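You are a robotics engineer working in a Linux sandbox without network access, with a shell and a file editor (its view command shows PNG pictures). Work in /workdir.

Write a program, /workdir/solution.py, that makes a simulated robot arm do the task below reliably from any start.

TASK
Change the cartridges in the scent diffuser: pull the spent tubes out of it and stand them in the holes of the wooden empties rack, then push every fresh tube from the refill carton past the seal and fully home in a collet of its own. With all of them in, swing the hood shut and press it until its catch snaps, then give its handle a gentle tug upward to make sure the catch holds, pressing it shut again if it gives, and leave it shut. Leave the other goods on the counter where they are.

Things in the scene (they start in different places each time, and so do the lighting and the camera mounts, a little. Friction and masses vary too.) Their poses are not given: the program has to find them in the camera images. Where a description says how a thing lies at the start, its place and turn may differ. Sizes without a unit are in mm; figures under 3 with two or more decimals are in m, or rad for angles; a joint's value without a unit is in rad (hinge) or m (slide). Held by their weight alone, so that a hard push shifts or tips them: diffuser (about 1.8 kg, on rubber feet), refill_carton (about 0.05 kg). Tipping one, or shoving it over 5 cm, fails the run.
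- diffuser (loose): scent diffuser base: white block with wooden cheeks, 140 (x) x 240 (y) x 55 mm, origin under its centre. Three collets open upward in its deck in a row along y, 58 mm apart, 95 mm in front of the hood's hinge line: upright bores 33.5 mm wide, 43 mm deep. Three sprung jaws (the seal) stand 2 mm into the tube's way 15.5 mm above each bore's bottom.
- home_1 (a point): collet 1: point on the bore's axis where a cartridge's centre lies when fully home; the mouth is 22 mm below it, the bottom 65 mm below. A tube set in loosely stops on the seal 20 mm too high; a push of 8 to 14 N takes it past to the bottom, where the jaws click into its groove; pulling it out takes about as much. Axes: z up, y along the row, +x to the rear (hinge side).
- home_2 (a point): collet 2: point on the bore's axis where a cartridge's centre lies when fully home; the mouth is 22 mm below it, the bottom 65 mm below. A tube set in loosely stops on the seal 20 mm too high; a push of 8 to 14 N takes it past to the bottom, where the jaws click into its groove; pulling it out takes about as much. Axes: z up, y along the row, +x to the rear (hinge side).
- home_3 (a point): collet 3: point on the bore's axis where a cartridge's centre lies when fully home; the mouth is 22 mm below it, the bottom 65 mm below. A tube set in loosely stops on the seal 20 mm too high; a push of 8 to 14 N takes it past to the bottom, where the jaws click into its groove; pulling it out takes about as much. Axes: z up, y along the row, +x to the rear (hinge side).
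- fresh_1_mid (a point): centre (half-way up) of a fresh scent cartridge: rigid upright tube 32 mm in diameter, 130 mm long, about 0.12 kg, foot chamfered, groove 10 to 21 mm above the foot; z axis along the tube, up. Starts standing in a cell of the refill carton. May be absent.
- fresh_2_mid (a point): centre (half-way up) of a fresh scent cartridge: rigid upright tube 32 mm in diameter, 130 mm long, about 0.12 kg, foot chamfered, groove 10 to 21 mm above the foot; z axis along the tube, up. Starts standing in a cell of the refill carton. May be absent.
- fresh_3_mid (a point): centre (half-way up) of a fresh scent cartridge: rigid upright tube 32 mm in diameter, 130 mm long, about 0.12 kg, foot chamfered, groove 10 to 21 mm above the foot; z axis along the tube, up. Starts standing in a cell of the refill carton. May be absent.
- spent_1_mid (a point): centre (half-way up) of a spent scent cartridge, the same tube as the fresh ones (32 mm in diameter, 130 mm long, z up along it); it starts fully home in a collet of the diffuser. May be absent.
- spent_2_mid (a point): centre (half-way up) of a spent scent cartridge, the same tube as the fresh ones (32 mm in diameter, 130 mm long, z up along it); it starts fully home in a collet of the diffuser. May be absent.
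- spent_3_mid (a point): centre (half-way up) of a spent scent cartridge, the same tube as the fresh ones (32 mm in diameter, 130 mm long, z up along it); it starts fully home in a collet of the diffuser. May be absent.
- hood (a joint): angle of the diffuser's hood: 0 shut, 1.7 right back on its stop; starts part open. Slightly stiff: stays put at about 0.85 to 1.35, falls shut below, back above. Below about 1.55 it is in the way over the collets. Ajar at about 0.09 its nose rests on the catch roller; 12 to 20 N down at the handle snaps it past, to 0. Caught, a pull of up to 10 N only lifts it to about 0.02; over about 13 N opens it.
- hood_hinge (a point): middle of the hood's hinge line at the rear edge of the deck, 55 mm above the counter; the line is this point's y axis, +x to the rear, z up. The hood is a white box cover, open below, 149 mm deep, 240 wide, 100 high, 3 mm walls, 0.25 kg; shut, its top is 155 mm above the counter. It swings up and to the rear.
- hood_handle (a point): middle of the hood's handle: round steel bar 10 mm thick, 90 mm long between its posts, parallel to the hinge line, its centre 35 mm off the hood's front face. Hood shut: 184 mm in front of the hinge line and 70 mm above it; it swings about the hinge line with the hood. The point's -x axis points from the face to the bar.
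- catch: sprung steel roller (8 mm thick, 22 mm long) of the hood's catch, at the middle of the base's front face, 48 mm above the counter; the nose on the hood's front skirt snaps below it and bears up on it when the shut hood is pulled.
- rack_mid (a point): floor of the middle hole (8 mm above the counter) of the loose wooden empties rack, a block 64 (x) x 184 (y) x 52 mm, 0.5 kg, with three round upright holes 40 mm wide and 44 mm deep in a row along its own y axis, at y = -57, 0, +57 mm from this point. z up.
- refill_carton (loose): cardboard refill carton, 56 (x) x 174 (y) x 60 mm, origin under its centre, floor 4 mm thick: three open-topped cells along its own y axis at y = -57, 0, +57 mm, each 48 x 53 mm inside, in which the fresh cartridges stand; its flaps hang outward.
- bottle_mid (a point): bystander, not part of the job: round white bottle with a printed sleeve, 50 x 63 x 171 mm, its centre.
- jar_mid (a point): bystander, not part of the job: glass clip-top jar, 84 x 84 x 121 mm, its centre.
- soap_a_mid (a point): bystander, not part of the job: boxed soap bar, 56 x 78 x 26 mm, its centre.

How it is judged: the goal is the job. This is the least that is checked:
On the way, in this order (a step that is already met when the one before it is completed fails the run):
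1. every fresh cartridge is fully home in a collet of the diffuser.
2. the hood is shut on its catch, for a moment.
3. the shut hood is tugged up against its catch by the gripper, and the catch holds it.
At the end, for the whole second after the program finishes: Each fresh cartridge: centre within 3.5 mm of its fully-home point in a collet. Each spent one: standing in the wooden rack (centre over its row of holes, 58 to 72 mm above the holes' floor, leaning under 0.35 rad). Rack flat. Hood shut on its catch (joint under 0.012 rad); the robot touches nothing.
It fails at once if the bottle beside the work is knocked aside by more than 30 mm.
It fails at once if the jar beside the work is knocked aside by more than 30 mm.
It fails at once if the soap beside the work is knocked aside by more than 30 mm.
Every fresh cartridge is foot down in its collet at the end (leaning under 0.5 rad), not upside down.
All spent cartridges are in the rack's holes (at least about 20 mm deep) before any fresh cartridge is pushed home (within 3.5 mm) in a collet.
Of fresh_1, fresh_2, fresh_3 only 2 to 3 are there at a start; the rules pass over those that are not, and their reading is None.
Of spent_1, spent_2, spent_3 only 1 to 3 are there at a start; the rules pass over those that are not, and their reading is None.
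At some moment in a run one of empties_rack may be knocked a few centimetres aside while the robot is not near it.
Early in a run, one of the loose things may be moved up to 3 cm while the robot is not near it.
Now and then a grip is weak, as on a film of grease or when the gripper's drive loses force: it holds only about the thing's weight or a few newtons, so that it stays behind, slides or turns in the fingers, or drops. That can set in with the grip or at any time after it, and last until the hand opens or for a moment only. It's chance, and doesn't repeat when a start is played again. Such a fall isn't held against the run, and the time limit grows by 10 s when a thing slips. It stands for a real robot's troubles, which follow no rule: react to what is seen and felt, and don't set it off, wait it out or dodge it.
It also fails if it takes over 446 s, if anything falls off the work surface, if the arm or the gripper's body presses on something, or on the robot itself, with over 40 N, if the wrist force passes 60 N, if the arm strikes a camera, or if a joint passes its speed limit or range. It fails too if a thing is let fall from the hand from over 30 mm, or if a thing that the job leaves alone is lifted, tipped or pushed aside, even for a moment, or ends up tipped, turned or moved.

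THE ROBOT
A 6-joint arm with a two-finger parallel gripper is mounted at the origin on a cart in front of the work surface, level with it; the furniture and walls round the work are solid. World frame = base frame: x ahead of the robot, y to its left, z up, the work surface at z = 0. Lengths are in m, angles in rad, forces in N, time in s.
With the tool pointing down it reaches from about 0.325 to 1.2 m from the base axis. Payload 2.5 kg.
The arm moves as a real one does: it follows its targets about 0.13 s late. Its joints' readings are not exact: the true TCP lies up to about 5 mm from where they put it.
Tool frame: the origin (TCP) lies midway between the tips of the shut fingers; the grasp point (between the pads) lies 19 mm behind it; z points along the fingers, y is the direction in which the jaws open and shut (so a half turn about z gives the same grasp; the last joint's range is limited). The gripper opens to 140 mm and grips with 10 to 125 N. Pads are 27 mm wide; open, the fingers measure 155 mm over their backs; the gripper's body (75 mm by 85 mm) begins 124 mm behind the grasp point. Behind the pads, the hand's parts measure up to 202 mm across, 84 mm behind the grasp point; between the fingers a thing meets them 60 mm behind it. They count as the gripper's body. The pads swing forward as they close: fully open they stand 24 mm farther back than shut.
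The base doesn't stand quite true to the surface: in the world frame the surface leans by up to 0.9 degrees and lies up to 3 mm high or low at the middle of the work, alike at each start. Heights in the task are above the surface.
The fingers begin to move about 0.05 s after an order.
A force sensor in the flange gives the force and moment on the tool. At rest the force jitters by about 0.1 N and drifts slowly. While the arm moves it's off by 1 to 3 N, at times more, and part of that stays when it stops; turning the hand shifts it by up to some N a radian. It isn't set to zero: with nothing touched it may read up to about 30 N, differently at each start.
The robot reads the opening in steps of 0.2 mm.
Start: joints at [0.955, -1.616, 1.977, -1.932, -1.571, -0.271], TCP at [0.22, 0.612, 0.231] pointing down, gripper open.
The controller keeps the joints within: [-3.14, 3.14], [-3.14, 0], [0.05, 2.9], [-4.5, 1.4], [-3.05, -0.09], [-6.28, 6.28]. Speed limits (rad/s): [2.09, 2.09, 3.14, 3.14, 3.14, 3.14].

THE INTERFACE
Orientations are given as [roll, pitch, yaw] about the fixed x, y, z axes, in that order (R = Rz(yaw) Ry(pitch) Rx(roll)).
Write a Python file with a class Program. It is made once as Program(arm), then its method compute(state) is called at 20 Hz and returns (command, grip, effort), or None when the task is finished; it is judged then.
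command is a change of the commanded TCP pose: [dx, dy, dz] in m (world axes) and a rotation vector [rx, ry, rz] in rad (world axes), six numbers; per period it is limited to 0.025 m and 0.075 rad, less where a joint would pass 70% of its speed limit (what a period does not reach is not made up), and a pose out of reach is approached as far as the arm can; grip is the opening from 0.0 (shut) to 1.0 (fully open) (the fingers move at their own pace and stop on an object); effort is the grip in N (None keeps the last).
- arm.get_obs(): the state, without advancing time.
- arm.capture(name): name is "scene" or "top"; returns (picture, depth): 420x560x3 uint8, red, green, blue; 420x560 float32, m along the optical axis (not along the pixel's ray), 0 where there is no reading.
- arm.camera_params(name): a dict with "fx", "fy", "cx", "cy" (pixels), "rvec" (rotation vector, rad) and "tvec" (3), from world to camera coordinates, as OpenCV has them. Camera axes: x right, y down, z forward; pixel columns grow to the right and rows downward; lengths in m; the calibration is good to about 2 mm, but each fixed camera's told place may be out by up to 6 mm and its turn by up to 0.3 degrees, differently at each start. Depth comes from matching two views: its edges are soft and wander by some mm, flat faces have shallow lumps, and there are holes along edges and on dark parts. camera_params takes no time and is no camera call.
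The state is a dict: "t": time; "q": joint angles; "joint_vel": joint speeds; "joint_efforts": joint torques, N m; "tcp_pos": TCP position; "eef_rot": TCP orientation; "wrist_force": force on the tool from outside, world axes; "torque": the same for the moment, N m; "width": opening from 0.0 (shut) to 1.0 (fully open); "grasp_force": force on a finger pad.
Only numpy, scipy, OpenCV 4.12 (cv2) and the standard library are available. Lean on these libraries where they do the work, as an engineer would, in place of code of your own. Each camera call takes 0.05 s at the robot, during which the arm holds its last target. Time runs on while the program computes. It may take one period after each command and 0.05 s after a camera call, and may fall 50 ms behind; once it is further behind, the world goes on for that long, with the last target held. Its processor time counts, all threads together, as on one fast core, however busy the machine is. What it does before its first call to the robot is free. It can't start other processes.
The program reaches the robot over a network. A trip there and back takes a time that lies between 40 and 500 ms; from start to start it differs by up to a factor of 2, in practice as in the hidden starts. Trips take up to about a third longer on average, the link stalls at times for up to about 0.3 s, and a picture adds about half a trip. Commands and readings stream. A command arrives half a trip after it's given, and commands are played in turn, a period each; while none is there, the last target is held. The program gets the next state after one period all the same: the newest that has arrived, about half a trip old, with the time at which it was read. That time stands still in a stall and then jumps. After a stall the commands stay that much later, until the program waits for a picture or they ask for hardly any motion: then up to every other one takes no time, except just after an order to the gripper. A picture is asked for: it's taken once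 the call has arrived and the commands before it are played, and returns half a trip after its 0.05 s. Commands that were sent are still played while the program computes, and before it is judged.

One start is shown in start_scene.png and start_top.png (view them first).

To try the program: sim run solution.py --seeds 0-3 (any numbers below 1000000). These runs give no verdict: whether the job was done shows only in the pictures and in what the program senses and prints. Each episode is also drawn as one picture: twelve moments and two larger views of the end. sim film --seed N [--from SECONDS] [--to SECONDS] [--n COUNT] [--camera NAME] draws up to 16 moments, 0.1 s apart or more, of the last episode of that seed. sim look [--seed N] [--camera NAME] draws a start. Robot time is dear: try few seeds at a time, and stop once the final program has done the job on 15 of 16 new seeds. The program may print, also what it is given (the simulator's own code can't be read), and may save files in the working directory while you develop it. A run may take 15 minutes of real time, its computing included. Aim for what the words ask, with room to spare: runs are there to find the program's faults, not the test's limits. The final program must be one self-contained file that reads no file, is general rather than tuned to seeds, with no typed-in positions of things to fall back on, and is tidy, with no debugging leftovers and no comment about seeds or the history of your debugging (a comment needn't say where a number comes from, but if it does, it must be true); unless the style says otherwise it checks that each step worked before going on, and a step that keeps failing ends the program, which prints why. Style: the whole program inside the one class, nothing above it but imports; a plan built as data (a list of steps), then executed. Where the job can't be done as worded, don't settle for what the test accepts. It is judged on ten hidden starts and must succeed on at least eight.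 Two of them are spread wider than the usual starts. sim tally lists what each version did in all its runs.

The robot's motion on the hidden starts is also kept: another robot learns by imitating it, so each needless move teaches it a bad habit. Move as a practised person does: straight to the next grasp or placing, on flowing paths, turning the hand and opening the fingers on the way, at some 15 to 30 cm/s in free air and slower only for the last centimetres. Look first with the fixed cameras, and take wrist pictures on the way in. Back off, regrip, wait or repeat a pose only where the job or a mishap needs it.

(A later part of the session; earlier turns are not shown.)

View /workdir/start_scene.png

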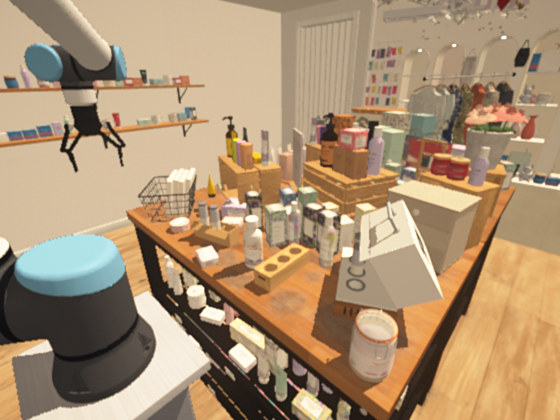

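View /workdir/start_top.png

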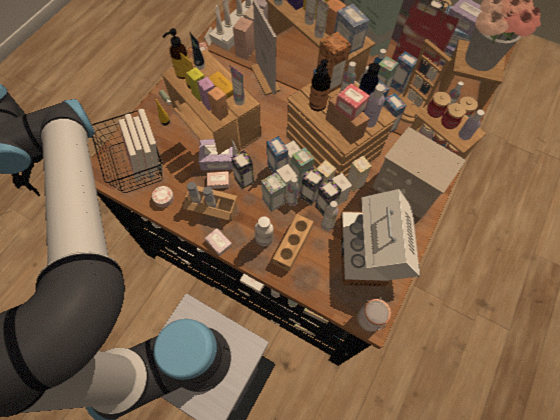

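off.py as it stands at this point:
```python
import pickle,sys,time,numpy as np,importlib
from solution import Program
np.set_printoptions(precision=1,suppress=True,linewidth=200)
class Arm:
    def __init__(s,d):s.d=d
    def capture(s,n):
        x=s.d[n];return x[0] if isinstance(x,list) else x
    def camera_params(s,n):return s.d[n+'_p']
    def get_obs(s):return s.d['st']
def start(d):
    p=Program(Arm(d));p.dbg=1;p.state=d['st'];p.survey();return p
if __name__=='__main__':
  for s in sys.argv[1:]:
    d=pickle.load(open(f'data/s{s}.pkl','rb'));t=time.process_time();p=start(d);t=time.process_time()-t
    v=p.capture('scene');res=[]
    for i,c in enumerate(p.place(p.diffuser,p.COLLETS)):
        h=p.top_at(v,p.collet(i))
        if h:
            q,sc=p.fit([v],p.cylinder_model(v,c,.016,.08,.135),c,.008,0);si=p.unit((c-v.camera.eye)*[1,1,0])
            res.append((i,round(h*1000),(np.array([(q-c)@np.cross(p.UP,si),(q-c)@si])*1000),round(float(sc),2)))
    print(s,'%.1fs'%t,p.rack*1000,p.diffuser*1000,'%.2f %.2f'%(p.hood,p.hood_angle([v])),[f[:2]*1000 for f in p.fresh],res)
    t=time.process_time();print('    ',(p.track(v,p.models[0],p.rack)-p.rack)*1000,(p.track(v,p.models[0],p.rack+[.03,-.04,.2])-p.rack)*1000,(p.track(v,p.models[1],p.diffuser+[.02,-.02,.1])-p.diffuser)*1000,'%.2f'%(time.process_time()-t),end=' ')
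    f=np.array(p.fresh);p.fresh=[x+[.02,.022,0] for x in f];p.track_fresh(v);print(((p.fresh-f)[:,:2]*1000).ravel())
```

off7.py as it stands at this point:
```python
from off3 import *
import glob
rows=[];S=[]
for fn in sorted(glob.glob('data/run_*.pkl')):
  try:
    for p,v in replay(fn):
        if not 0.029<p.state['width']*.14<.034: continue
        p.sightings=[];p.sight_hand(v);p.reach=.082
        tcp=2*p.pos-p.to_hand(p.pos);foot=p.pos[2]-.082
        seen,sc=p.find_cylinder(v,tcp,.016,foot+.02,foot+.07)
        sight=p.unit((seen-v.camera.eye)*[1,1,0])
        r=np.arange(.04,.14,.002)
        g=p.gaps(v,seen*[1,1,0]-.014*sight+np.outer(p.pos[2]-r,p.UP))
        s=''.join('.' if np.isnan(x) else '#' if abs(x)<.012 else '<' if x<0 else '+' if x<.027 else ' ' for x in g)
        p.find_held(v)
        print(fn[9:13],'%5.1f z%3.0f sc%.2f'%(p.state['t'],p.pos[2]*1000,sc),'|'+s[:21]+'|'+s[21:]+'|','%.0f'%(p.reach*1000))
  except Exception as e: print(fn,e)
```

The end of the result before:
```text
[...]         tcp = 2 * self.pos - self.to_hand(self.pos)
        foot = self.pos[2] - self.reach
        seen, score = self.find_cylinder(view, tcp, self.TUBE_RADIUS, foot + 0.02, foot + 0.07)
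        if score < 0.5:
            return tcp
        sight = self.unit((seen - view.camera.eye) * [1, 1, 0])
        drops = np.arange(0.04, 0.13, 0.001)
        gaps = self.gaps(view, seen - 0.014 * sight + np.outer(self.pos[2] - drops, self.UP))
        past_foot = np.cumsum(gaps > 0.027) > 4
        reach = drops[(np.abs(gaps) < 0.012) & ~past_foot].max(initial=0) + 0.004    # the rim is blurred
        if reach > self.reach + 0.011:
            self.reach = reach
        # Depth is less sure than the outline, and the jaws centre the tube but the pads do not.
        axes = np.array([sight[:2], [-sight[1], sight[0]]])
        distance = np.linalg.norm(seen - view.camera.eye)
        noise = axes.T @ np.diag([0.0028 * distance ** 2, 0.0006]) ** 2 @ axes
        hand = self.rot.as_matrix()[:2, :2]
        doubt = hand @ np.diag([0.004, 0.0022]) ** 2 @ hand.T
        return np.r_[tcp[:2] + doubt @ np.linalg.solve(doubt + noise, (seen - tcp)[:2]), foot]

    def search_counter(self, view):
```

```bash
cd /workdir && sed 's/        p.find_held(v)/        p.pos=p.pos+[0,0,.02];p.find_held(v)/' off7.py > off8.py && python3 off8.py | awk '{print $NF}' | sort -n | uniq -c | tr '\n' ' '; echo; sim run solution.py --seeds 200-203 2>&1 | tail -40
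```

```text
      1 82       1 93       1 94       2 95       5 96       3 97      11 98       9 99      15 100      12 101      14 102       4 103       4 104       4 105       2 106       2 107       1 108 
seed 200: ran (88.7 s, 2.42 s of it while the program computed)
  peaks (forces smoothed over 0.04 s; joint_speed as a share of its limit): {'wrist_N': 37.29, 'joint_speed': 0.36}
  printed:
    done: cartridges changed, hood shut, catch tested
seed 201: ran (83.98 s, 1.77 s of it while the program computed)
  peaks (forces smoothed over 0.04 s; joint_speed as a share of its limit): {'wrist_N': 18.95, 'joint_speed': 0.5}
  printed:
    done: cartridges changed, hood shut, catch tested
seed 202: ran (72.32 s, 2.01 s of it while the program computed)
  peaks (forces smoothed over 0.04 s; joint_speed as a share of its limit): {'wrist_N': 21.84, 'joint_speed': 0.33}
  printed:
    16.3 s, remove_spent: the tube slipped out of the fingers
    done: cartridges changed, hood shut, catch tested
seed 203: ran (3.68 s, 1.26 s of it while the program computed)
  peaks (forces smoothed over 0.04 s; joint_speed as a share of its limit): {'wrist_N': 0.03, 'joint_speed': 0.0}
  printed:
    stopped before moving: the fresh tubes are not to be seen
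seed 200 drawn, picture: /workdir/pics/film_69_200.png
seed 201 drawn, picture: /workdir/pics/film_69_201.png
seed 202 drawn, picture: /workdir/pics/film_69_202.png
4 run
```

```bash
cd /workdir && cat cap.py off6.py; ls data | head -80 | tr '\n' ' '; sim look --seed 203 --camera top
```

View /workdir/pics/film_69_200.png

```text
import numpy as np, pickle, time, os
class Program:
    def __init__(s, arm):
        s.arm=arm; s.n=0
    def compute(s, st):
        d={'st':st}
        for n in ('scene','top'):
            d[n]=[s.arm.capture(n) for _ in range(1)]; d[n+'_p']=s.arm.camera_params(n)
        pickle.dump(d,open('/workdir/data/cap_%d.pkl'%(abs(d["top_p"]["tvec"][0])*1e9%1e5),'wb'))
        return None
from off import *
import glob,cv2
ims=[]
for fn in sorted(glob.glob('data/cap_*'))+glob.glob('data/s*.pkl'):
    d=pickle.load(open(fn,'rb'))
    try:p=start(d)
    except Exception as x:print(fn,x);continue
    v=p.capture('top');print(fn,p.rack*1000,p.diffuser*1000,'%.2f'%p.hood,len(p.fresh),p.fresh[0]*1000)
    o=np.array([160,150]);f=1.7;im=cv2.resize(v.rgb[150:325,160:445,::-1],None,fx=f,fy=f,interpolation=cv2.INTER_CUBIC)
    def D(P,c):
        for u in p.project(v,P)[0]:cv2.circle(im,tuple(((u-o+.5)*f).astype(int).tolist()),0,c,-1)
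    D(p.place(p.rack,p.models[0].edges[:,:3]),(0,255,0));D(p.place(p.diffuser,p.models[1].edges[:,:3]),(0,0,255));D(p.place(p.diffuser,p.hood_points(p.hood,.184,np.linspace(-.045,.045,40),.07)),(255,0,0))
    for x in p.fresh:D(p.circle(*x[:2],.134,.016,60)[:,:3],(255,255,0))
    ims.append(im)
ims+=[ims[0]*0]*(-len(ims)%4);cv2.imwrite('pics/d.png',np.vstack([np.hstack(ims[i:i+4]) for i in range(0,len(ims),4)]))
cap_13318.pkl cap_19273.pkl cap_22222.pkl cap_24659.pkl cap_29960.pkl cap_31035.pkl cap_31901.pkl cap_34466.pkl cap_4253.pkl cap_4349.pkl cap_47083.pkl cap_47129.pkl cap_50667.pkl cap_56375.pkl cap_59982.pkl cap_61795.pkl cap_63204.pkl cap_66304.pkl cap_67134.pkl cap_67203.pkl cap_71922.pkl cap_7290.pkl cap_86419.pkl cap_96095.pkl exp.pkl exp5.pkl exp5b.pkl run_1597.pkl run_1840.pkl run_218000058.pkl run_3008.pkl run_3137.pkl run_3207.pkl run_3706.pkl run_4260.pkl run_5327.pkl run_6106.pkl run_6423.pkl run_6830.pkl run_7018.pkl run_7415.pkl run_8377.pkl run_9088.pkl run_9583.pkl run_9593.pkl s0.pkl s1.pkl s10.pkl s11.pkl s2.pkl s3.pkl s4.pkl s5.pkl s6.pkl s7.pkl s8.pkl s9.pkl picture: /workdir/pics/look_3.png
```

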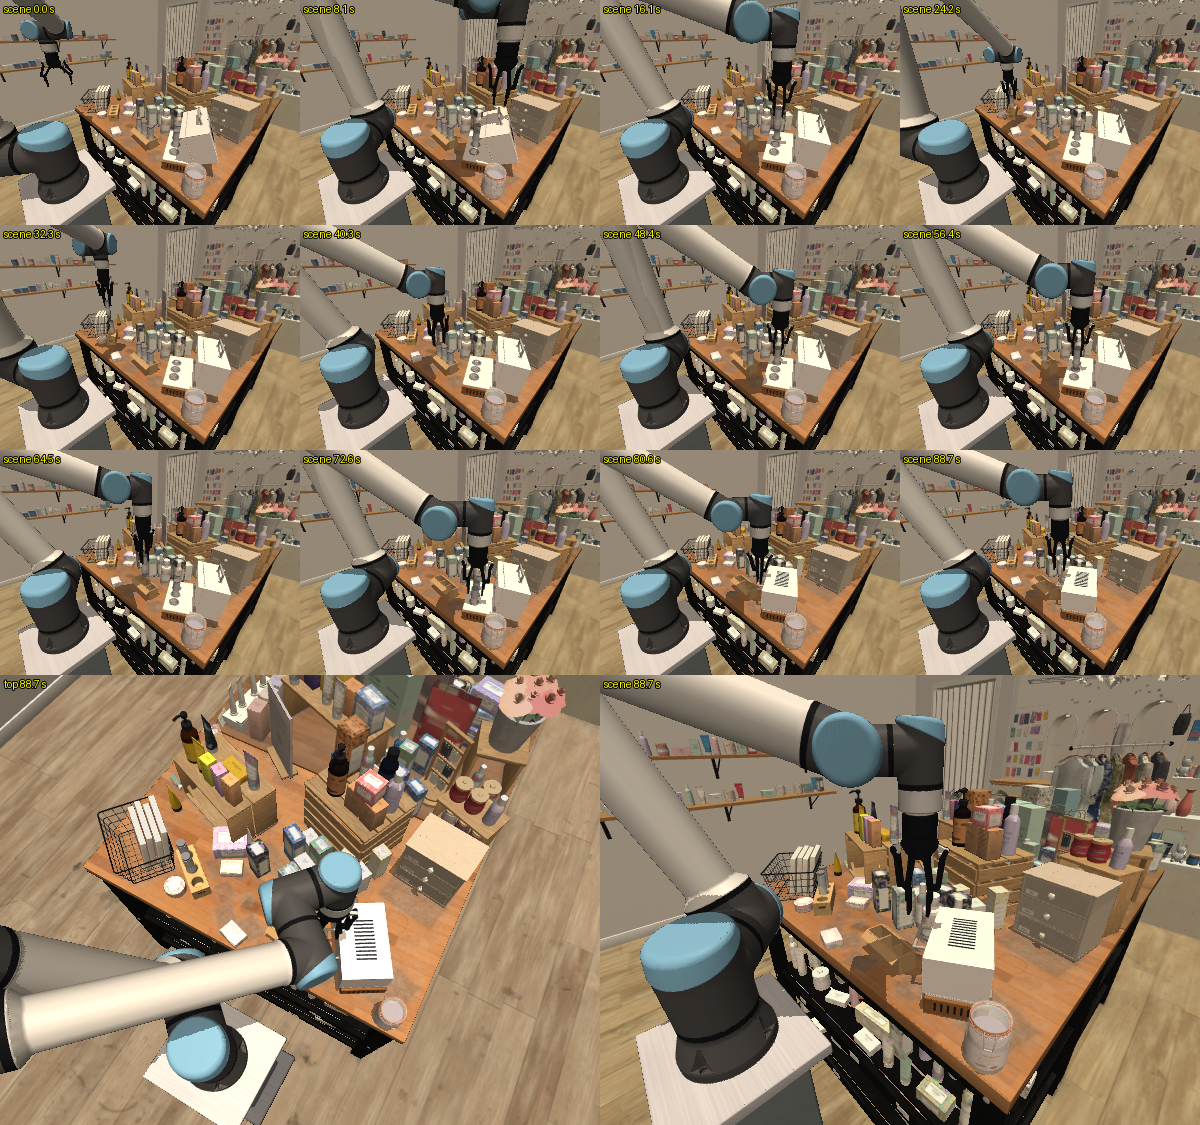

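```bash
cd /workdir && mkdir -p old && mv data/cap_* old/ && sim run cap.py --seeds 203 | tail -3; mv data/cap_* data/s203.pkl; sim run cap.py --seeds 124-163 2>&1 | tail -2; mv old/cap_* data/; python3 off6.py 2>&1 | grep -v "\[" 
```

View /workdir/pics/look_3.png

```text
seed 203: ran (2.43 s)
  peaks (forces smoothed over 0.04 s; joint_speed as a share of its limit): {'wrist_N': 0.03, 'joint_speed': 0.0}
1 run
  peaks (forces smoothed over 0.04 s; joint_speed as a share of its limit): {'wrist_N': 0.03, 'joint_speed': 0.0}
40 run
data/s203.pkl the fresh tubes are not to be seen
```

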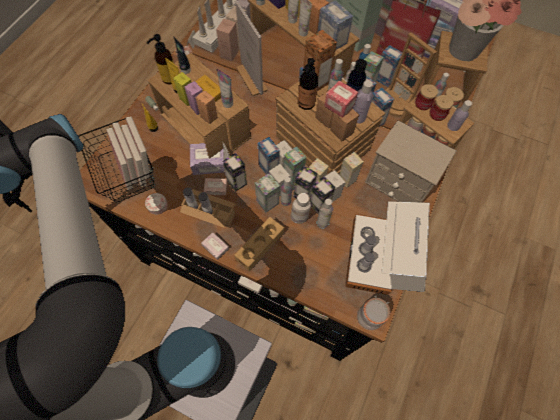

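```bash
cd /workdir && cat > off9.py <<'E'
from off import *
import glob,cv2
class P(Program):
    def find_fresh(self,views):
        top = self.CARTON_FLOOR + self.TUBE_LENGTH
        points = self.cloud(views[0])
        taller = points[points[:, 2] > top + 0.018]
        points = points[(np.abs(points[:, 2] - top) < 0.008)& (np.hypot(points[:, 0], points[:, 1]) < 1.0)]
        poses = np.unique(np.round(points * [1, 1, 0] / 0.004), axis=0) * 0.004
        scores = self.evidence(views[0], self.tube_model(views[0], poses.mean(axis=0), top), poses)
        hsv = cv2.cvtColor(views[0].rgb, cv2.COLOR_RGB2HSV);self.c=[]
        while scores.max() > 0.25:
            spot = poses[scores.argmax()];s0=scores.max()
            scores[np.linalg.norm(poses - spot, axis=1) < 0.03] = 0
            spot, score = self.fit(views, lambda view: self.tube_model(view, spot, top), spot, 0.01, 0)
            around = np.vstack([self.circle(*spot[:2], 0.055, r)[:, :3] for r in (0.022, 0.027, 0.032)])
            hue, saturation, _ = self.sample(views[0], hsv, around).T
            gaps = self.gaps(views[0], around)
            cardboard = np.mean((np.abs(gaps - 0.008) < 0.022) & (saturation > 70) & (hue < 35))
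            above = np.sum(np.linalg.norm((taller - spot)[:, :2], axis=1) < 0.025)
            self.c.append((*spot[:2]*1000,s0,score,cardboard,above))
        try: return super().find_fresh(views)
        except self.Mishap: return [np.zeros(3),np.ones(3)]
out={}
for fn in sorted(glob.glob('data/cap_*'))+glob.glob('data/s*.pkl'):
    d=pickle.load(open(fn,'rb'));p=P(Arm(d));p.state=d['st'];p.survey()
    out[fn]=(np.array(p.c),np.array(p.fresh)*1000,p.diffuser)
pickle.dump(out,open('cand.pk','wb'))
E
python3 off9.py; python3 - <<'E'
import pickle,numpy as np
np.set_printoptions(precision=2,suppress=True,linewidth=200)
o=pickle.load(open('/workdir/cand.pk','rb'));T=[];F=[]
for fn,(c,f,d) in o.items():
    t=np.linalg.norm(c[:,None,:2]-f[:,:2],axis=2).min(1)<5
    if '203.' in fn and 's203' in fn:print(c);continue
    T+=list(c[t]);F+=[(*x,) for x in c[~t]]
    for x in c[~t]:
        if x[4]>.1 and x[3]>.5:print(fn,len(f),x,'dist %.0f'%np.linalg.norm(f[:,:2]-x[:2],axis=1).min())
T=np.array(T);F=np.array(F);print(len(T),np.percentile(T,[0,1,5,50,100],axis=0));print(len(F),np.percentile(F,[50,95,99,100],axis=0))
E
```

```text
data/cap_13318.pkl 3 [697.36 305.12   0.45   0.53   0.18 136.  ] dist 400
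data/cap_13318.pkl 3 [799.65 272.38   0.41   0.56   0.21 129.  ] dist 436
data/cap_13318.pkl 3 [781.15 -29.27   0.38   0.59   0.11 163.  ] dist 285
data/cap_13318.pkl 3 [464.39 507.67   0.37   0.55   0.11  98.  ] dist 550
data/cap_1377.pkl 3 [ 596.47 -148.11    0.63    0.83    0.14   40.  ] dist 140
data/cap_1377.pkl 3 [434.6  547.82   0.49   0.61   0.11  58.  ] dist 498
data/cap_1377.pkl 3 [749.69 295.77   0.4    0.58   0.38 164.  ] dist 364
data/cap_15393.pkl 3 [461.44 509.56   0.46   0.64   0.12  57.  ] dist 487
data/cap_15393.pkl 3 [800.25 270.6    0.45   0.54   0.17 121.  ] dist 401
data/cap_15393.pkl 3 [427.95 549.13   0.45   0.57   0.14  55.  ] dist 529
data/cap_15393.pkl 3 [698.6  307.47   0.41   0.52   0.22 125.  ] dist 356
data/cap_15393.pkl 3 [745.57 294.22   0.4    0.55   0.32 153.  ] dist 376
data/cap_15393.pkl 3 [844.69 120.53   0.39   0.5    0.22 199.  ] dist 368
data/cap_15393.pkl 3 [ 800.94 -131.38    0.33    0.52    0.12   84.  ] dist 280
data/cap_17087.pkl 2 [ 817.69 -291.55    0.46    0.53    0.22  268.  ] dist 634
data/cap_17087.pkl 2 [801.44 268.18   0.43   0.59   0.19 137.  ] dist 357
data/cap_17087.pkl 2 [706.97 305.21   0.43   0.54   0.19 159.  ] dist 272
data/cap_17087.pkl 2 [ 804.17 -407.94    0.39    0.56    0.12  231.  ] dist 725
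data/cap_17087.pkl 2 [ 826.08 -234.61    0.39    0.62    0.15  215.  ] dist 594
data/cap_17087.pkl 2 [774.45 634.34   0.31   0.55   0.15  25.  ] dist 498
data/cap_1732.pkl 2 [ 793.02 -161.83    0.6     0.61    0.18    0.  ] dist 521
data/cap_1732.pkl 2 [466.87 506.87   0.46   0.73   0.12  86.  ] dist 211
data/cap_1732.pkl 2 [434.39 542.68   0.41   0.68   0.11  58.  ] dist 249
data/cap_19273.pkl 3 [ 829.89 -229.39    0.48    0.64    0.15  203.  ] dist 408
data/cap_19273.pkl 3 [618.36  15.04   0.46   0.75   0.11  10.  ] dist 133
data/cap_19273.pkl 3 [854.62 150.39   0.41   0.61   0.15 173.  ] dist 384
data/cap_19273.pkl 3 [789.47 -13.33   0.38   0.52   0.12 188.  ] dist 307
data/cap_19273.pkl 3 [797.33 267.94   0.3    0.56   0.14 135.  ] dist 368
data/cap_22222.pkl 3 [748.08 288.93   0.52   0.62   0.31 149.  ] dist 429
data/cap_22222.pkl 3 [858.85 144.41   0.43   0.56   0.15 176.  ] dist 457
data/cap_23991.pkl 2 [ 796.94 -154.63    0.53    0.68    0.14    0.  ] dist 356
data/cap_23991.pkl 2 [755.26 295.31   0.43   0.52   0.38 162.  ] dist 451
data/cap_23991.pkl 2 [860.94 148.28   0.4    0.58   0.18 178.  ] dist 459
data/cap_23991.pkl 2 [ 812.07 -130.46    0.36    0.6     0.11  108.  ] dist 371
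data/cap_23991.pkl 2 [777.   639.5    0.28   0.55   0.24  38.  ] dist 745
data/cap_24098.pkl 2 [743.86 291.56   0.47   0.59   0.32 173.  ] dist 445
data/cap_24098.pkl 2 [794.33 266.6    0.43   0.54   0.11 131.  ] dist 461
data/cap_24098.pkl 2 [777.66 -32.1    0.41   0.51   0.14 171.  ] dist 316
data/cap_24659.pkl 2 [ 591.06 -140.75    0.71    0.99    0.12   34.  ] dist 139
data/cap_24659.pkl 2 [781.36 270.55   0.5    0.51   0.26 173.  ] dist 388
data/cap_24659.pkl 2 [742.45 289.07   0.38   0.5    0.24 148.  ] dist 373
data/cap_24659.pkl 2 [784.53 -23.32   0.36   0.57   0.15 168.  ] dist 281
data/cap_27985.pkl 3 [622.01  17.63   0.56   0.73   0.17  16.  ] dist 107
data/cap_27985.pkl 3 [747.63 297.81   0.53   0.58   0.31 132.  ] dist 375
data/cap_27985.pkl 3 [854.24 153.91   0.39   0.54   0.14 175.  ] dist 370
data/cap_27985.pkl 3 [791.55 -17.29   0.36   0.63   0.14 161.  ] dist 276
data/cap_29540.pkl 2 [770.31 633.37   0.38   0.51   0.25  37.  ] dist 643
data/cap_29540.pkl 2 [745.32 289.89   0.38   0.55   0.32 173.  ] dist 353
data/cap_29540.pkl 2 [858.09 146.75   0.35   0.53   0.15 168.  ] dist 391
data/cap_29540.pkl 2 [803.15 267.68   0.32   0.56   0.14 111.  ] dist 386
data/cap_29960.pkl 3 [797.58 270.89   0.42   0.61   0.18 136.  ] dist 332
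data/cap_29960.pkl 3 [746.38 296.31   0.41   0.57   0.36 168.  ] dist 287
data/cap_29960.pkl 3 [857.13 156.31   0.37   0.55   0.14 143.  ] dist 392
data/cap_29960.pkl 3 [768.86 636.68   0.27   0.5    0.22  36.  ] dist 508
data/cap_30031.pkl 3 [ 780.23 -150.72    0.53    0.55    0.12    0.  ] dist 424
data/cap_30031.pkl 3 [427.63 543.79   0.46   0.7    0.11  80.  ] dist 270
data/cap_30031.pkl 3 [798.32 267.94   0.36   0.59   0.14 118.  ] dist 317
data/cap_31035.pkl 3 [703.15 299.67   0.42   0.54   0.17 105.  ] dist 195
data/cap_31035.pkl 3 [465.53 503.79   0.42   0.65   0.11  75.  ] dist 125
data/cap_31035.pkl 3 [783.11 -34.45   0.38   0.62   0.14 195.  ] dist 407
data/cap_31035.pkl 3 [842.5  124.12   0.33   0.52   0.21 150.  ] dist 362
data/cap_31035.pkl 3 [854.1  148.46   0.32   0.59   0.14 145.  ] dist 364
data/cap_31884.pkl 2 [421.69 548.88   0.44   0.53   0.17  61.  ] dist 514
data/cap_31884.pkl 2 [ 823.63 -229.81    0.43    0.54    0.12  193.  ] dist 449
data/cap_31884.pkl 2 [798.32 271.55   0.42   0.55   0.17 121.  ] dist 437
data/cap_31884.pkl 2 [855.03 154.81   0.41   0.53   0.14 144.  ] dist 441
data/cap_31884.pkl 2 [766.1  638.35   0.28   0.53   0.25  35.  ] dist 690
data/cap_31901.pkl 2 [ 588.29 -140.82    0.64    1.02    0.11   32.  ] dist 361
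data/cap_31901.pkl 2 [842.84 131.23   0.39   0.56   0.18 194.  ] dist 382
data/cap_31901.pkl 2 [844.38 135.64   0.34   0.64   0.21 192.  ] dist 383
data/cap_32280.pkl 3 [614.95   5.44   0.61   0.78   0.11  15.  ] dist 264
data/cap_32280.pkl 3 [797.52 264.23   0.51   0.6    0.15 117.  ] dist 328
data/cap_32280.pkl 3 [ 792.19 -161.4     0.49    0.6     0.11    0.  ] dist 504
data/cap_32280.pkl 3 [433.56 541.     0.44   0.51   0.12  60.  ] dist 209
data/cap_32280.pkl 3 [788.63 -25.92   0.39   0.55   0.15 179.  ] dist 406
data/cap_32280.pkl 3 [786.98 -26.8    0.33   0.54   0.15 167.  ] dist 405
data/cap_32280.pkl 3 [856.38 145.69   0.29   0.52   0.17 164.  ] dist 393
data/cap_32280.pkl 3 [804.08 266.1    0.25   0.53   0.21 108.  ] dist 335
data/cap_32280.pkl 3 [767.94 629.56   0.25   0.51   0.17  49.  ] dist 434
data/cap_33767.pkl 2 [464.76 510.29   0.53   0.6    0.12  84.  ] dist 210
data/cap_33767.pkl 2 [753.71 292.79   0.53   0.54   0.26 173.  ] dist 303
data/cap_33767.pkl 2 [852.11 138.37   0.41   0.57   0.26 168.  ] dist 418
data/cap_33767.pkl 2 [803.2  270.95   0.4    0.53   0.17 110.  ] dist 351
data/cap_33767.pkl 2 [ 830.75 -233.01    0.36    0.52    0.11  218.  ] dist 621
data/cap_33767.pkl 2 [788.06 -20.5    0.28   0.54   0.14 173.  ] dist 437
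data/cap_34466.pkl 3 [750.03 286.97   0.48   0.59   0.38 153.  ] dist 328
data/cap_34466.pkl 3 [ 800.57 -412.51    0.44    0.51    0.11  204.  ] dist 511
data/cap_34466.pkl 3 [700.45 301.39   0.34   0.5    0.14 140.  ] dist 298
data/cap_34466.pkl 3 [806.   267.12   0.31   0.53   0.18 107.  ] dist 365
data/cap_35965.pkl 3 [436.   550.44   0.48   0.6    0.11  46.  ] dist 535
data/cap_35965.pkl 3 [754.56 293.5    0.46   0.56   0.32 175.  ] dist 391
data/cap_35965.pkl 3 [809.93 270.17   0.29   0.51   0.21 105.  ] dist 417
data/cap_36276.pkl 3 [429.4  546.02   0.47   0.58   0.12  66.  ] dist 543
data/cap_3731.pkl 2 [ 595.11 -149.26    0.69    1.06    0.11   25.  ] dist 185
data/cap_3731.pkl 2 [620.39   6.11   0.66   0.89   0.11  10.  ] dist 125
data/cap_3731.pkl 2 [465.37 502.97   0.43   0.63   0.12  94.  ] dist 438
data/cap_3731.pkl 2 [ 803.52 -417.69    0.42    0.54    0.24  166.  ] dist 524
data/cap_3731.pkl 2 [801.58 266.55   0.36   0.52   0.15 106.  ] dist 388
data/cap_3997.pkl 3 [852.49 145.47   0.47   0.59   0.19 178.  ] dist 415
data/cap_3997.pkl 3 [797.43 267.46   0.38   0.51   0.15 105.  ] dist 363
data/cap_4253.pkl 3 [428.24 544.     0.49   0.52   0.14  55.  ] dist 338
data/cap_4253.pkl 3 [851.62 149.8    0.38   0.56   0.18 184.  ] dist 363
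data/cap_4253.pkl 3 [843.57 124.95   0.32   0.53   0.22 204.  ] dist 353
data/cap_4253.pkl 3 [799.08 273.9    0.32   0.57   0.24 114.  ] dist 344
data/cap_4349.pkl 3 [429.78 545.69   0.59   0.6    0.12  70.  ] dist 247
data/cap_4349.pkl 3 [798.38 271.73   0.42   0.53   0.17 112.  ] dist 377
data/cap_4349.pkl 3 [741.38 291.38   0.42   0.54   0.32 156.  ] dist 323
data/cap_4349.pkl 3 [797.56  10.97   0.4    0.52   0.14 197.  ] dist 406
data/cap_4349.pkl 3 [853.31 149.43   0.35   0.54   0.33 177.  ] dist 423
data/cap_44834.pkl 3 [616.7   12.81   0.56   0.68   0.11  18.  ] dist 254
data/cap_44834.pkl 3 [426.87 547.06   0.51   0.55   0.17  68.  ] dist 208
data/cap_44834.pkl 3 [794.31 274.86   0.44   0.58   0.15 140.  ] dist 325
data/cap_44834.pkl 3 [459.56 511.56   0.44   0.59   0.15  86.  ] dist 169
data/cap_44834.pkl 3 [ 810.71 -301.77    0.42    0.56    0.22  260.  ] dist 623
data/cap_44834.pkl 3 [739.88 296.06   0.38   0.52   0.4  139.  ] dist 273
data/cap_44834.pkl 3 [786.71 -15.95   0.37   0.53   0.17 177.  ] dist 393
data/cap_44834.pkl 3 [854.08 159.13   0.33   0.54   0.15 166.  ] dist 385
data/cap_47083.pkl 2 [742.22 294.61   0.54   0.59   0.33 165.  ] dist 275
data/cap_47083.pkl 2 [695.13 309.11   0.45   0.53   0.14 166.  ] dist 233
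data/cap_47083.pkl 2 [796.05 271.31   0.41   0.54   0.14 118.  ] dist 325
data/cap_47129.pkl 2 [742.94 292.55   0.47   0.54   0.26 141.  ] dist 331
data/cap_47129.pkl 2 [ 798.8  -407.01    0.44    0.55    0.31  209.  ] dist 559
data/cap_47129.pkl 2 [802.61 271.7    0.38   0.55   0.19 128.  ] dist 372
data/cap_47129.pkl 2 [852.71 151.25   0.29   0.57   0.15 184.  ] dist 385
data/cap_49417.pkl 3 [ 793.56 -152.      0.67    0.65    0.14    0.  ] dist 346
data/cap_49417.pkl 3 [433.57 550.14   0.54   0.57   0.12  60.  ] dist 591
data/cap_49417.pkl 3 [ 804.56 -406.82    0.49    0.56    0.12  219.  ] dist 444
data/cap_49417.pkl 3 [ 809.05 -131.74    0.44    0.53    0.11  100.  ] dist 358
data/cap_49417.pkl 3 [853.14 133.87   0.4    0.57   0.26 207.  ] dist 428
data/cap_49417.pkl 3 [751.54 294.98   0.36   0.52   0.35 156.  ] dist 443
data/cap_49417.pkl 3 [805.64 272.12   0.32   0.58   0.17 105.  ] dist 464
data/cap_50371.pkl 3 [749.69 294.56   0.42   0.5    0.35 143.  ] dist 399
data/cap_50371.pkl 3 [859.62 157.89   0.41   0.55   0.19 155.  ] dist 393
data/cap_50371.pkl 3 [ 825.5  -231.5     0.35    0.56    0.12  166.  ] dist 321
data/cap_50371.pkl 3 [772.31 642.47   0.35   0.52   0.22  34.  ] dist 717
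data/cap_50371.pkl 3 [463.81 521.76   0.31   0.52   0.12 113.  ] dist 550
data/cap_50371.pkl 3 [806.9  271.08   0.26   0.56   0.18  86.  ] dist 418
data/cap_50667.pkl 3 [ 587.42 -145.04    0.7     1.06    0.12   30.  ] dist 359
data/cap_50667.pkl 3 [796.75 271.68   0.4    0.55   0.19 113.  ] dist 346
data/cap_50667.pkl 3 [761.66 -99.92   0.29   0.54   0.11 221.  ] dist 424
data/cap_51547.pkl 2 [784.61 -19.02   0.46   0.55   0.17 170.  ] dist 383
data/cap_51547.pkl 2 [463.03 510.85   0.36   0.6    0.11  82.  ] dist 257
data/cap_55634.pkl 3 [429.31 543.43   0.55   0.61   0.12  70.  ] dist 368
data/cap_55634.pkl 3 [746.66 291.88   0.46   0.52   0.32 149.  ] dist 321
data/cap_55634.pkl 3 [781.95 -24.55   0.4    0.53   0.12 148.  ] dist 335
data/cap_55634.pkl 3 [768.55 633.88   0.31   0.51   0.24  52.  ] dist 559
data/cap_55634.pkl 3 [804.33 269.48   0.27   0.58   0.11 102.  ] dist 369
data/cap_56375.pkl 2 [748.76 288.62   0.44   0.54   0.35 196.  ] dist 386
data/cap_58037.pkl 3 [ 784.89 -162.39    0.61    0.62    0.17    0.  ] dist 336
data/cap_58037.pkl 3 [ 794.2  -409.06    0.47    0.55    0.14  213.  ] dist 498
data/cap_58037.pkl 3 [797.57 268.45   0.45   0.64   0.14 113.  ] dist 413
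data/cap_58037.pkl 3 [697.29 301.9    0.41   0.51   0.15 159.  ] dist 349
data/cap_58037.pkl 3 [461.79 503.21   0.36   0.6    0.17 100.  ] dist 425
data/cap_58715.pkl 3 [613.03  10.63   0.52   0.64   0.11  13.  ] dist 199
data/cap_58715.pkl 3 [458.95 506.92   0.44   0.61   0.22  75.  ] dist 461
data/cap_58715.pkl 3 [784.37 -23.02   0.4    0.54   0.11 187.  ] dist 370
data/cap_58715.pkl 3 [849.42 144.87   0.38   0.52   0.14 185.  ] dist 442
data/cap_59982.pkl 3 [792.99 265.32   0.51   0.56   0.19 123.  ] dist 480
data/cap_59982.pkl 3 [850.96 143.33   0.44   0.6    0.25 197.  ] dist 465
data/cap_59982.pkl 3 [743.87 288.27   0.39   0.53   0.24 160.  ] dist 460
data/cap_59982.pkl 3 [769.55 634.61   0.37   0.53   0.29  33.  ] dist 760
data/cap_61537.pkl 3 [763.25 -96.49   0.35   0.52   0.11 210.  ] dist 417
data/cap_61537.pkl 3 [850.34 155.81   0.29   0.55   0.15 151.  ] dist 397
data/cap_61795.pkl 2 [750.95 293.89   0.49   0.6    0.25 168.  ] dist 276
data/cap_61795.pkl 2 [703.5  311.37   0.44   0.51   0.12 178.  ] dist 239
data/cap_62167.pkl 2 [586.14  90.57   0.55   0.61   0.12   0.  ] dist 108
data/cap_62167.pkl 2 [801.06 265.06   0.42   0.61   0.21  98.  ] dist 343
data/cap_62167.pkl 2 [703.71 300.16   0.42   0.54   0.18 140.  ] dist 277
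data/cap_62167.pkl 2 [845.79 110.16   0.39   0.53   0.26 179.  ] dist 361
data/cap_62167.pkl 2 [750.81 289.25   0.38   0.53   0.38 156.  ] dist 310
data/cap_62167.pkl 2 [773.25 632.02   0.28   0.53   0.24  33.  ] dist 579
data/cap_62529.pkl 3 [ 789.45 -151.76    0.62    0.58    0.12    0.  ] dist 318
data/cap_62529.pkl 3 [798.81 273.81   0.44   0.58   0.17 108.  ] dist 394
data/cap_62529.pkl 3 [787.07 -16.99   0.37   0.51   0.12 173.  ] dist 276
data/cap_62529.pkl 3 [852.71 158.92   0.35   0.55   0.15 158.  ] dist 374
data/cap_63204.pkl 3 [432.16 543.05   0.45   0.56   0.17  62.  ] dist 535
data/cap_63204.pkl 3 [789.74 -18.78   0.44   0.53   0.11 169.  ] dist 302
data/cap_63204.pkl 3 [800.   268.     0.42   0.52   0.15 135.  ] dist 414
data/cap_63204.pkl 3 [747.01 292.54   0.39   0.55   0.25 136.  ] dist 391
data/cap_63204.pkl 3 [799.68   9.24   0.27   0.51   0.11 171.  ] dist 317
data/cap_65995.pkl 3 [ 787.1  -161.55    0.66    0.52    0.22    0.  ] dist 382
data/cap_65995.pkl 3 [ 801.96 -409.99    0.5     0.5     0.19  190.  ] dist 520
data/cap_65995.pkl 3 [460.83 512.26   0.43   0.57   0.22  89.  ] dist 457
data/cap_65995.pkl 3 [425.52 547.83   0.38   0.59   0.15  48.  ] dist 492
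data/cap_65995.pkl 3 [798.3  269.93   0.32   0.58   0.24  95.  ] dist 422
data/cap_65995.pkl 3 [849.9  140.74   0.32   0.51   0.19 186.  ] dist 424
data/cap_65995.pkl 3 [ 809.81 -162.29    0.29    0.6     0.12    0.  ] dist 404
data/cap_65995.pkl 3 [633.42  27.69   0.27   0.59   0.11  13.  ] dist 200
data/cap_66304.pkl 3 [ 594.23 -141.44    0.61    0.98    0.15   37.  ] dist 147
data/cap_66304.pkl 3 [783.6  -16.69   0.43   0.55   0.15 161.  ] dist 304
data/cap_66304.pkl 3 [749.43 297.23   0.39   0.53   0.28 166.  ] dist 354
data/cap_67134.pkl 2 [ 786.1  -157.77    0.56    0.52    0.15    0.  ] dist 307
data/cap_67134.pkl 2 [805.74 266.82   0.4    0.52   0.18 113.  ] dist 449
data/cap_67134.pkl 2 [434.21 548.23   0.39   0.59   0.12  51.  ] dist 535
data/cap_67203.pkl 2 [429.05 546.95   0.53   0.6    0.15  54.  ] dist 312
data/cap_67203.pkl 2 [802.69 273.     0.38   0.51   0.19 124.  ] dist 346
data/cap_67203.pkl 2 [785.24 -16.32   0.37   0.53   0.14 173.  ] dist 379
data/cap_7290.pkl 2 [610.24   7.52   0.7    0.74   0.12  18.  ] dist 195
data/cap_7290.pkl 2 [ 587.02 -136.94    0.6     0.81    0.11   30.  ] dist 290
data/cap_7290.pkl 2 [ 794.05 -410.3     0.4     0.51    0.11  187.  ] dist 631
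data/cap_7290.pkl 2 [674.26 310.68   0.39   0.52   0.15 196.  ] dist 254
data/cap_7290.pkl 2 [649.   -24.     0.36   0.67   0.12  34.  ] dist 245
data/cap_7290.pkl 2 [845.96 149.38   0.32   0.53   0.21 163.  ] dist 381
data/cap_74099.pkl 3 [700.92 308.9    0.41   0.54   0.17 172.  ] dist 246
data/cap_78273.pkl 2 [615.48   3.4    0.65   0.66   0.14  16.  ] dist 190
data/cap_78273.pkl 2 [ 786.58 -169.81    0.55    0.67    0.14    0.  ] dist 362
data/cap_78273.pkl 2 [747.5  285.33   0.43   0.55   0.4  182.  ] dist 455
data/cap_78273.pkl 2 [464.94 502.8    0.42   0.68   0.12  83.  ] dist 544
data/cap_78273.pkl 2 [ 798.95 -141.89    0.37    0.51    0.15   64.  ] dist 371
data/cap_78855.pkl 2 [748.08 293.66   0.46   0.5    0.43 171.  ] dist 252
data/cap_78855.pkl 2 [652.4  -20.18   0.43   0.69   0.11   3.  ] dist 372
data/cap_78881.pkl 3 [ 791.61 -160.73    0.44    0.64    0.12    0.  ] dist 492
data/cap_78881.pkl 3 [850.23 130.73   0.35   0.55   0.28 182.  ] dist 399
data/cap_78881.pkl 3 [790.38 -22.18   0.31   0.51   0.15 187.  ] dist 401
data/cap_78881.pkl 3 [ 800.58 -135.04    0.31    0.56    0.14   67.  ] dist 480
data/cap_80627.pkl 2 [842.18 133.78   0.43   0.62   0.21 203.  ] dist 387
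data/cap_80627.pkl 2 [746.17 298.21   0.42   0.57   0.33 181.  ] dist 282
data/cap_82644.pkl 3 [617.32  14.21   0.62   0.8    0.11  23.  ] dist 183
data/cap_82644.pkl 3 [ 593.61 -136.73    0.56    0.77    0.12   35.  ] dist 159
data/cap_82644.pkl 3 [749.41 295.83   0.45   0.53   0.32 198.  ] dist 415
data/cap_82644.pkl 3 [430.95 545.73   0.43   0.51   0.14  69.  ] dist 498
data/cap_84921.pkl 3 [619.69  12.56   0.51   0.84   0.12  12.  ] dist 185
data/cap_84921.pkl 3 [805.49 268.52   0.47   0.55   0.18 124.  ] dist 303
data/cap_84921.pkl 3 [432.06 545.71   0.36   0.58   0.12  42.  ] dist 277
data/cap_8509.pkl 2 [461.01 508.05   0.46   0.65   0.11  74.  ] dist 549
data/cap_8509.pkl 2 [797.62 268.18   0.38   0.53   0.12 104.  ] dist 442
data/cap_86419.pkl 3 [654.94 -19.42   0.48   0.74   0.11   7.  ] dist 199
data/cap_86419.pkl 3 [617.18  10.31   0.47   0.58   0.12  13.  ] dist 164
data/cap_86419.pkl 3 [803.94 268.78   0.34   0.59   0.12 115.  ] dist 435
data/cap_86419.pkl 3 [853.69 148.53   0.32   0.55   0.19 162.  ] dist 423
data/cap_88245.pkl 3 [429.56 545.02   0.44   0.5    0.14  74.  ] dist 185
data/cap_88332.pkl 2 [465.31 507.71   0.44   0.67   0.14  72.  ] dist 259
data/cap_88332.pkl 2 [746.71 291.19   0.43   0.51   0.38 155.  ] dist 301
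data/cap_88332.pkl 2 [797.47 271.84   0.37   0.51   0.19 123.  ] dist 350
data/cap_89840.pkl 3 [ 590.13 -138.94    0.68    0.92    0.11   29.  ] dist 162
data/cap_89840.pkl 3 [849.3  149.88   0.36   0.56   0.15 170.  ] dist 432
data/cap_89840.pkl 3 [780.   -25.25   0.28   0.51   0.14 186.  ] dist 330
data/cap_92084.pkl 2 [612.29   9.79   0.61   0.82   0.11  11.  ] dist 124
data/cap_92084.pkl 2 [793.99 269.92   0.46   0.61   0.15 114.  ] dist 408
data/cap_92084.pkl 2 [563.82 -59.37   0.45   0.83   0.11  81.  ] dist 80
data/cap_92084.pkl 2 [842.11 122.61   0.36   0.5    0.25 198.  ] dist 374
data/cap_92084.pkl 2 [769.99 643.25   0.34   0.52   0.22  19.  ] dist 702
data/cap_96095.pkl 3 [621.61   7.63   0.66   0.65   0.14   9.  ] dist 133
data/cap_96095.pkl 3 [550.69 -53.75   0.55   0.75   0.14  68.  ] dist 70
data/cap_96095.pkl 3 [594.   190.91   0.54   0.74   0.11  29.  ] dist 211
data/cap_96095.pkl 3 [ 788.03 -166.46    0.5     0.56    0.12    0.  ] dist 315
data/cap_96095.pkl 3 [429.   540.62   0.49   0.6    0.15  69.  ] dist 536
data/cap_96095.pkl 3 [748.81 284.25   0.46   0.51   0.36 171.  ] dist 379
data/cap_96095.pkl 3 [845.75 123.68   0.35   0.52   0.18 192.  ] dist 375
data/cap_96095.pkl 3 [802.9  259.23   0.32   0.59   0.17  90.  ] dist 402
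data/cap_96095.pkl 3 [850.19 130.94   0.27   0.59   0.24 197.  ] dist 382
data/cap_96126.pkl 2 [ 597.25 -144.72    0.6     0.97    0.11   43.  ] dist 168
data/cap_96126.pkl 2 [853.18 150.16   0.41   0.54   0.18 174.  ] dist 429
data/cap_96126.pkl 2 [467.37 511.52   0.39   0.6    0.12  90.  ] dist 549
data/cap_96126.pkl 2 [748.11 292.25   0.38   0.52   0.25 141.  ] dist 433
data/cap_96126.pkl 2 [791.86 -21.78   0.34   0.52   0.14 202.  ] dist 325
data/s5.pkl 3 [617.66   9.5    0.61   0.86   0.14  13.  ] dist 127
data/s5.pkl 3 [ 799.24 -408.36    0.48    0.6     0.17  197.  ] dist 461
data/s5.pkl 3 [428.5  539.5    0.4    0.58   0.14  67.  ] dist 491
data/s5.pkl 3 [799.36 271.43   0.37   0.55   0.19 110.  ] dist 379
data/s5.pkl 3 [783.21 -28.6    0.29   0.56   0.14 175.  ] dist 284
data/s5.pkl 3 [589.81 209.34   0.28   0.67   0.11   4.  ] dist 186
data/s6.pkl 2 [748.84 293.5    0.51   0.52   0.39 170.  ] dist 246
data/s6.pkl 2 [ 593.   -139.21    0.5     0.81    0.17   45.  ] dist 274
data/s6.pkl 2 [790.63 -15.86   0.35   0.51   0.12 158.  ] dist 313
data/s6.pkl 2 [801.51 272.12   0.32   0.59   0.12 111.  ] dist 295
data/s6.pkl 2 [855.61 149.11   0.29   0.53   0.15 170.  ] dist 347
data/s7.pkl 3 [621.62  12.     0.61   0.79   0.11  14.  ] dist 122
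data/s7.pkl 3 [432.48 547.52   0.48   0.59   0.11  61.  ] dist 438
data/s7.pkl 3 [749.5  295.5    0.45   0.53   0.36 172.  ] dist 359
data/s7.pkl 3 [811.66 274.85   0.4    0.55   0.18 118.  ] dist 396
data/s7.pkl 3 [851.9  133.97   0.38   0.52   0.22 208.  ] dist 375
data/s7.pkl 3 [783.94 -27.45   0.28   0.6    0.11 207.  ] dist 287
[[ 501.58 -323.79    0.7     1.06    0.      0.  ]
 [ 595.32 -137.5     0.66    1.      0.01   33.  ]
 [ 734.31  -54.83    0.62    0.53    0.      0.  ]
 [ 558.23 -307.76    0.61    0.87    0.      0.  ]
 [ 619.63   13.18    0.6     0.81    0.12   15.  ]
 [ 601.     49.61    0.59    0.81    0.      0.  ]
 [ 565.22   68.22    0.57    0.73    0.      0.  ]
 [ 647.55  331.55    0.55    0.74    0.    152.  ]
 [ 790.06 -151.      0.54    0.66    0.1     0.  ]
 [ 592.19  211.5     0.54    0.73    0.06   26.  ]
 [ 432.49  547.81    0.52    0.65    0.1    62.  ]
 [ 572.84  -58.63    0.51    0.86    0.01   85.  ]
 [ 613.3    91.23    0.51    0.49    0.      0.  ]
 [ 456.51  248.6     0.51    0.98    0.62    0.  ]
 [ 632.76 -117.74    0.48    0.56    0.      4.  ]
 [ 694.69  116.61    0.48    0.74    0.     10.  ]
 [ 806.5  -353.44    0.47    0.29    0.24  255.  ]
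 [ 829.   -230.38    0.46    0.61    0.11  192.  ]
 [ 464.44  510.7     0.46    0.68    0.06   61.  ]
 [ 572.06   94.      0.46    0.55    0.03    0.  ]
 [ 799.44 -404.07    0.45    0.39    0.17  205.  ]
 [ 703.39  310.94    0.44    0.49    0.18  147.  ]
 [ 707.83  151.25    0.44    0.55    0.03   14.  ]
 [ 675.94 -120.37    0.44    0.7     0.01    2.  ]
 [ 693.     50.89    0.44    0.42    0.    107.  ]
 [ 811.05 -325.15    0.43    0.34    0.35  257.  ]
 [ 812.   -166.63    0.43    0.66    0.04    0.  ]
 [ 817.06 -282.      0.42    0.4     0.25  247.  ]
 [ 810.51 -127.08    0.42    0.53    0.12  115.  ]
 [ 679.89   12.7     0.42    0.52    0.01  107.  ]
 [ 780.45  -37.63    0.41    0.47    0.06  169.  ]
 [ 606.87  250.25    0.41    0.5     0.06    7.  ]
 [ 763.16  -90.95    0.41    0.52    0.03  174.  ]
 [ 654.33  -46.29    0.41    0.59    0.     10.  ]
 [ 751.96  296.77    0.39    0.56    0.36  173.  ]
 [ 806.16   19.35    0.37    0.42    0.14  167.  ]
 [ 472.51 -427.96    0.37    0.36    0.12  283.  ]
 [ 824.     68.5     0.36    0.37    0.18  169.  ]
 [ 771.66  636.74    0.36    0.5     0.18   57.  ]
 [ 888.   -144.      0.36    0.47    0.07  191.  ]
 [ 800.24 -129.87    0.35    0.64    0.12   60.  ]
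 [ 718.88  112.75    0.35    0.55    0.     13.  ]
 [ 644.81  238.94    0.34    0.36    0.      0.  ]
 [ 451.11  304.92    0.34    0.86    0.42    0.  ]
 [ 501.7   517.67    0.34    0.69    0.03  105.  ]
 [ 621.06  195.35    0.33    0.67    0.03   23.  ]
 [ 803.84  277.      0.33    0.46    0.18  116.  ]
 [ 839.44  111.44    0.33    0.46    0.28  176.  ]
 [ 790.44  -16.98    0.32    0.47    0.14  192.  ]
 [ 754.63  156.38    0.31    0.31    0.      8.  ]
 [ 690.94  -74.94    0.31    0.42    0.      0.  ]
 [ 854.32  144.38    0.29    0.43    0.24  192.  ]
 [ 494.   -500.55    0.28    0.49    0.     22.  ]
 [ 859.14  153.77    0.27    0.45    0.18  183.  ]
 [ 450.49  540.61    0.27    0.47    0.03  107.  ]
 [ 380.4  -413.      0.27    0.45    0.      0.  ]]
data/s9.pkl 2 [622.18  12.95   0.58   0.75   0.11  14.  ] dist 308
data/s9.pkl 2 [431.61 547.13   0.51   0.6    0.12  53.  ] dist 215
data/s9.pkl 2 [465.   512.     0.42   0.68   0.12  71.  ] dist 180
data/s9.pkl 2 [839.11  93.88   0.41   0.53   0.19 171.  ] dist 422
data/s9.pkl 2 [806.88 272.18   0.38   0.58   0.17  97.  ] dist 351
data/s9.pkl 2 [858.9  142.33   0.37   0.55   0.28 189.  ] dist 423
data/s9.pkl 2 [776.73 640.74   0.27   0.5    0.25  28.  ] dist 452
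data/s8.pkl 2 [ 797.31 -167.94    0.57    0.52    0.14    0.  ] dist 516
data/s8.pkl 2 [ 822.89 -233.56    0.54    0.56    0.18  174.  ] dist 583
data/s8.pkl 2 [465.43 509.75   0.42   0.51   0.18 116.  ] dist 243
data/s8.pkl 2 [431.28 548.61   0.41   0.56   0.19  75.  ] dist 281
data/s8.pkl 2 [845.07 124.6    0.4    0.59   0.19 181.  ] dist 399
data/s8.pkl 2 [779.83 -35.42   0.35   0.55   0.11 197.  ] dist 412
data/s8.pkl 2 [798.12   6.99   0.32   0.51   0.12 188.  ] dist 402
data/s8.pkl 2 [854.08 149.53   0.31   0.58   0.17 157.  ] dist 403
data/s8.pkl 2 [804.11 268.57   0.3    0.6    0.19  94.  ] dist 349
data/s8.pkl 2 [ 800.12 -412.62    0.27    0.54    0.18  189.  ] dist 720
data/s3.pkl 3 [788.46 -21.57   0.42   0.59   0.14 166.  ] dist 384
data/s3.pkl 3 [801.76 267.25   0.37   0.52   0.17 113.  ] dist 315
data/s3.pkl 3 [848.17 134.75   0.33   0.57   0.24 168.  ] dist 368
data/s1.pkl 2 [ 791.89 -164.91    0.64    0.68    0.11    0.  ] dist 270
data/s1.pkl 2 [784.09 -18.7    0.38   0.56   0.11 181.  ] dist 234
data/s11.pkl 2 [792.2  267.27   0.43   0.53   0.21 130.  ] dist 298
data/s11.pkl 2 [840.5  135.97   0.4    0.54   0.22 163.  ] dist 347
data/s11.pkl 2 [829.81 103.32   0.39   0.53   0.21 184.  ] dist 341
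data/s11.pkl 2 [692.88 305.81   0.34   0.52   0.15 144.  ] dist 202
data/s11.pkl 2 [ 801.76 -132.6     0.3     0.52    0.11  156.  ] dist 426
data/s0.pkl 3 [685.94 305.05   0.44   0.51   0.18 165.  ] dist 253
data/s0.pkl 3 [858.   146.44   0.4    0.53   0.19 181.  ] dist 398
data/s4.pkl 2 [ 589.2  -145.57    0.62    1.04    0.15   46.  ] dist 411
data/s4.pkl 2 [427.4  544.     0.47   0.56   0.12  69.  ] dist 194
data/s4.pkl 2 [745.25 289.75   0.47   0.5    0.35 170.  ] dist 299
data/s4.pkl 2 [794.17 266.48   0.43   0.62   0.21 131.  ] dist 345
data/s2.pkl 3 [802.7  271.46   0.46   0.67   0.14 118.  ] dist 425
data/s2.pkl 3 [ 832.01 -227.88    0.43    0.54    0.12  181.  ] dist 429
data/s2.pkl 3 [751.07 295.52   0.39   0.59   0.38 169.  ] dist 402
data/s2.pkl 3 [802.85 271.48   0.35   0.64   0.14 117.  ] dist 425
195 [[ 384.39 -153.02    0.48    0.78    0.22    0.  ]
 [ 392.54 -142.19    0.5     0.82    0.26    0.  ]
 [ 417.57 -102.9     0.58    0.92    0.35    0.  ]
 [ 463.5    60.4     0.77    1.11    0.51    0.  ]
 [ 551.43  380.12    0.95    1.35    0.71    0.  ]]
4216 [[689.65   7.67   0.4    0.52   0.03  59.  ]
 [849.37 531.46   0.62   0.86   0.22 254.  ]
 [926.8  640.39   0.78   1.12   0.35 284.  ]
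 [986.58 687.03   0.91   1.3    0.44 374.  ]]
```

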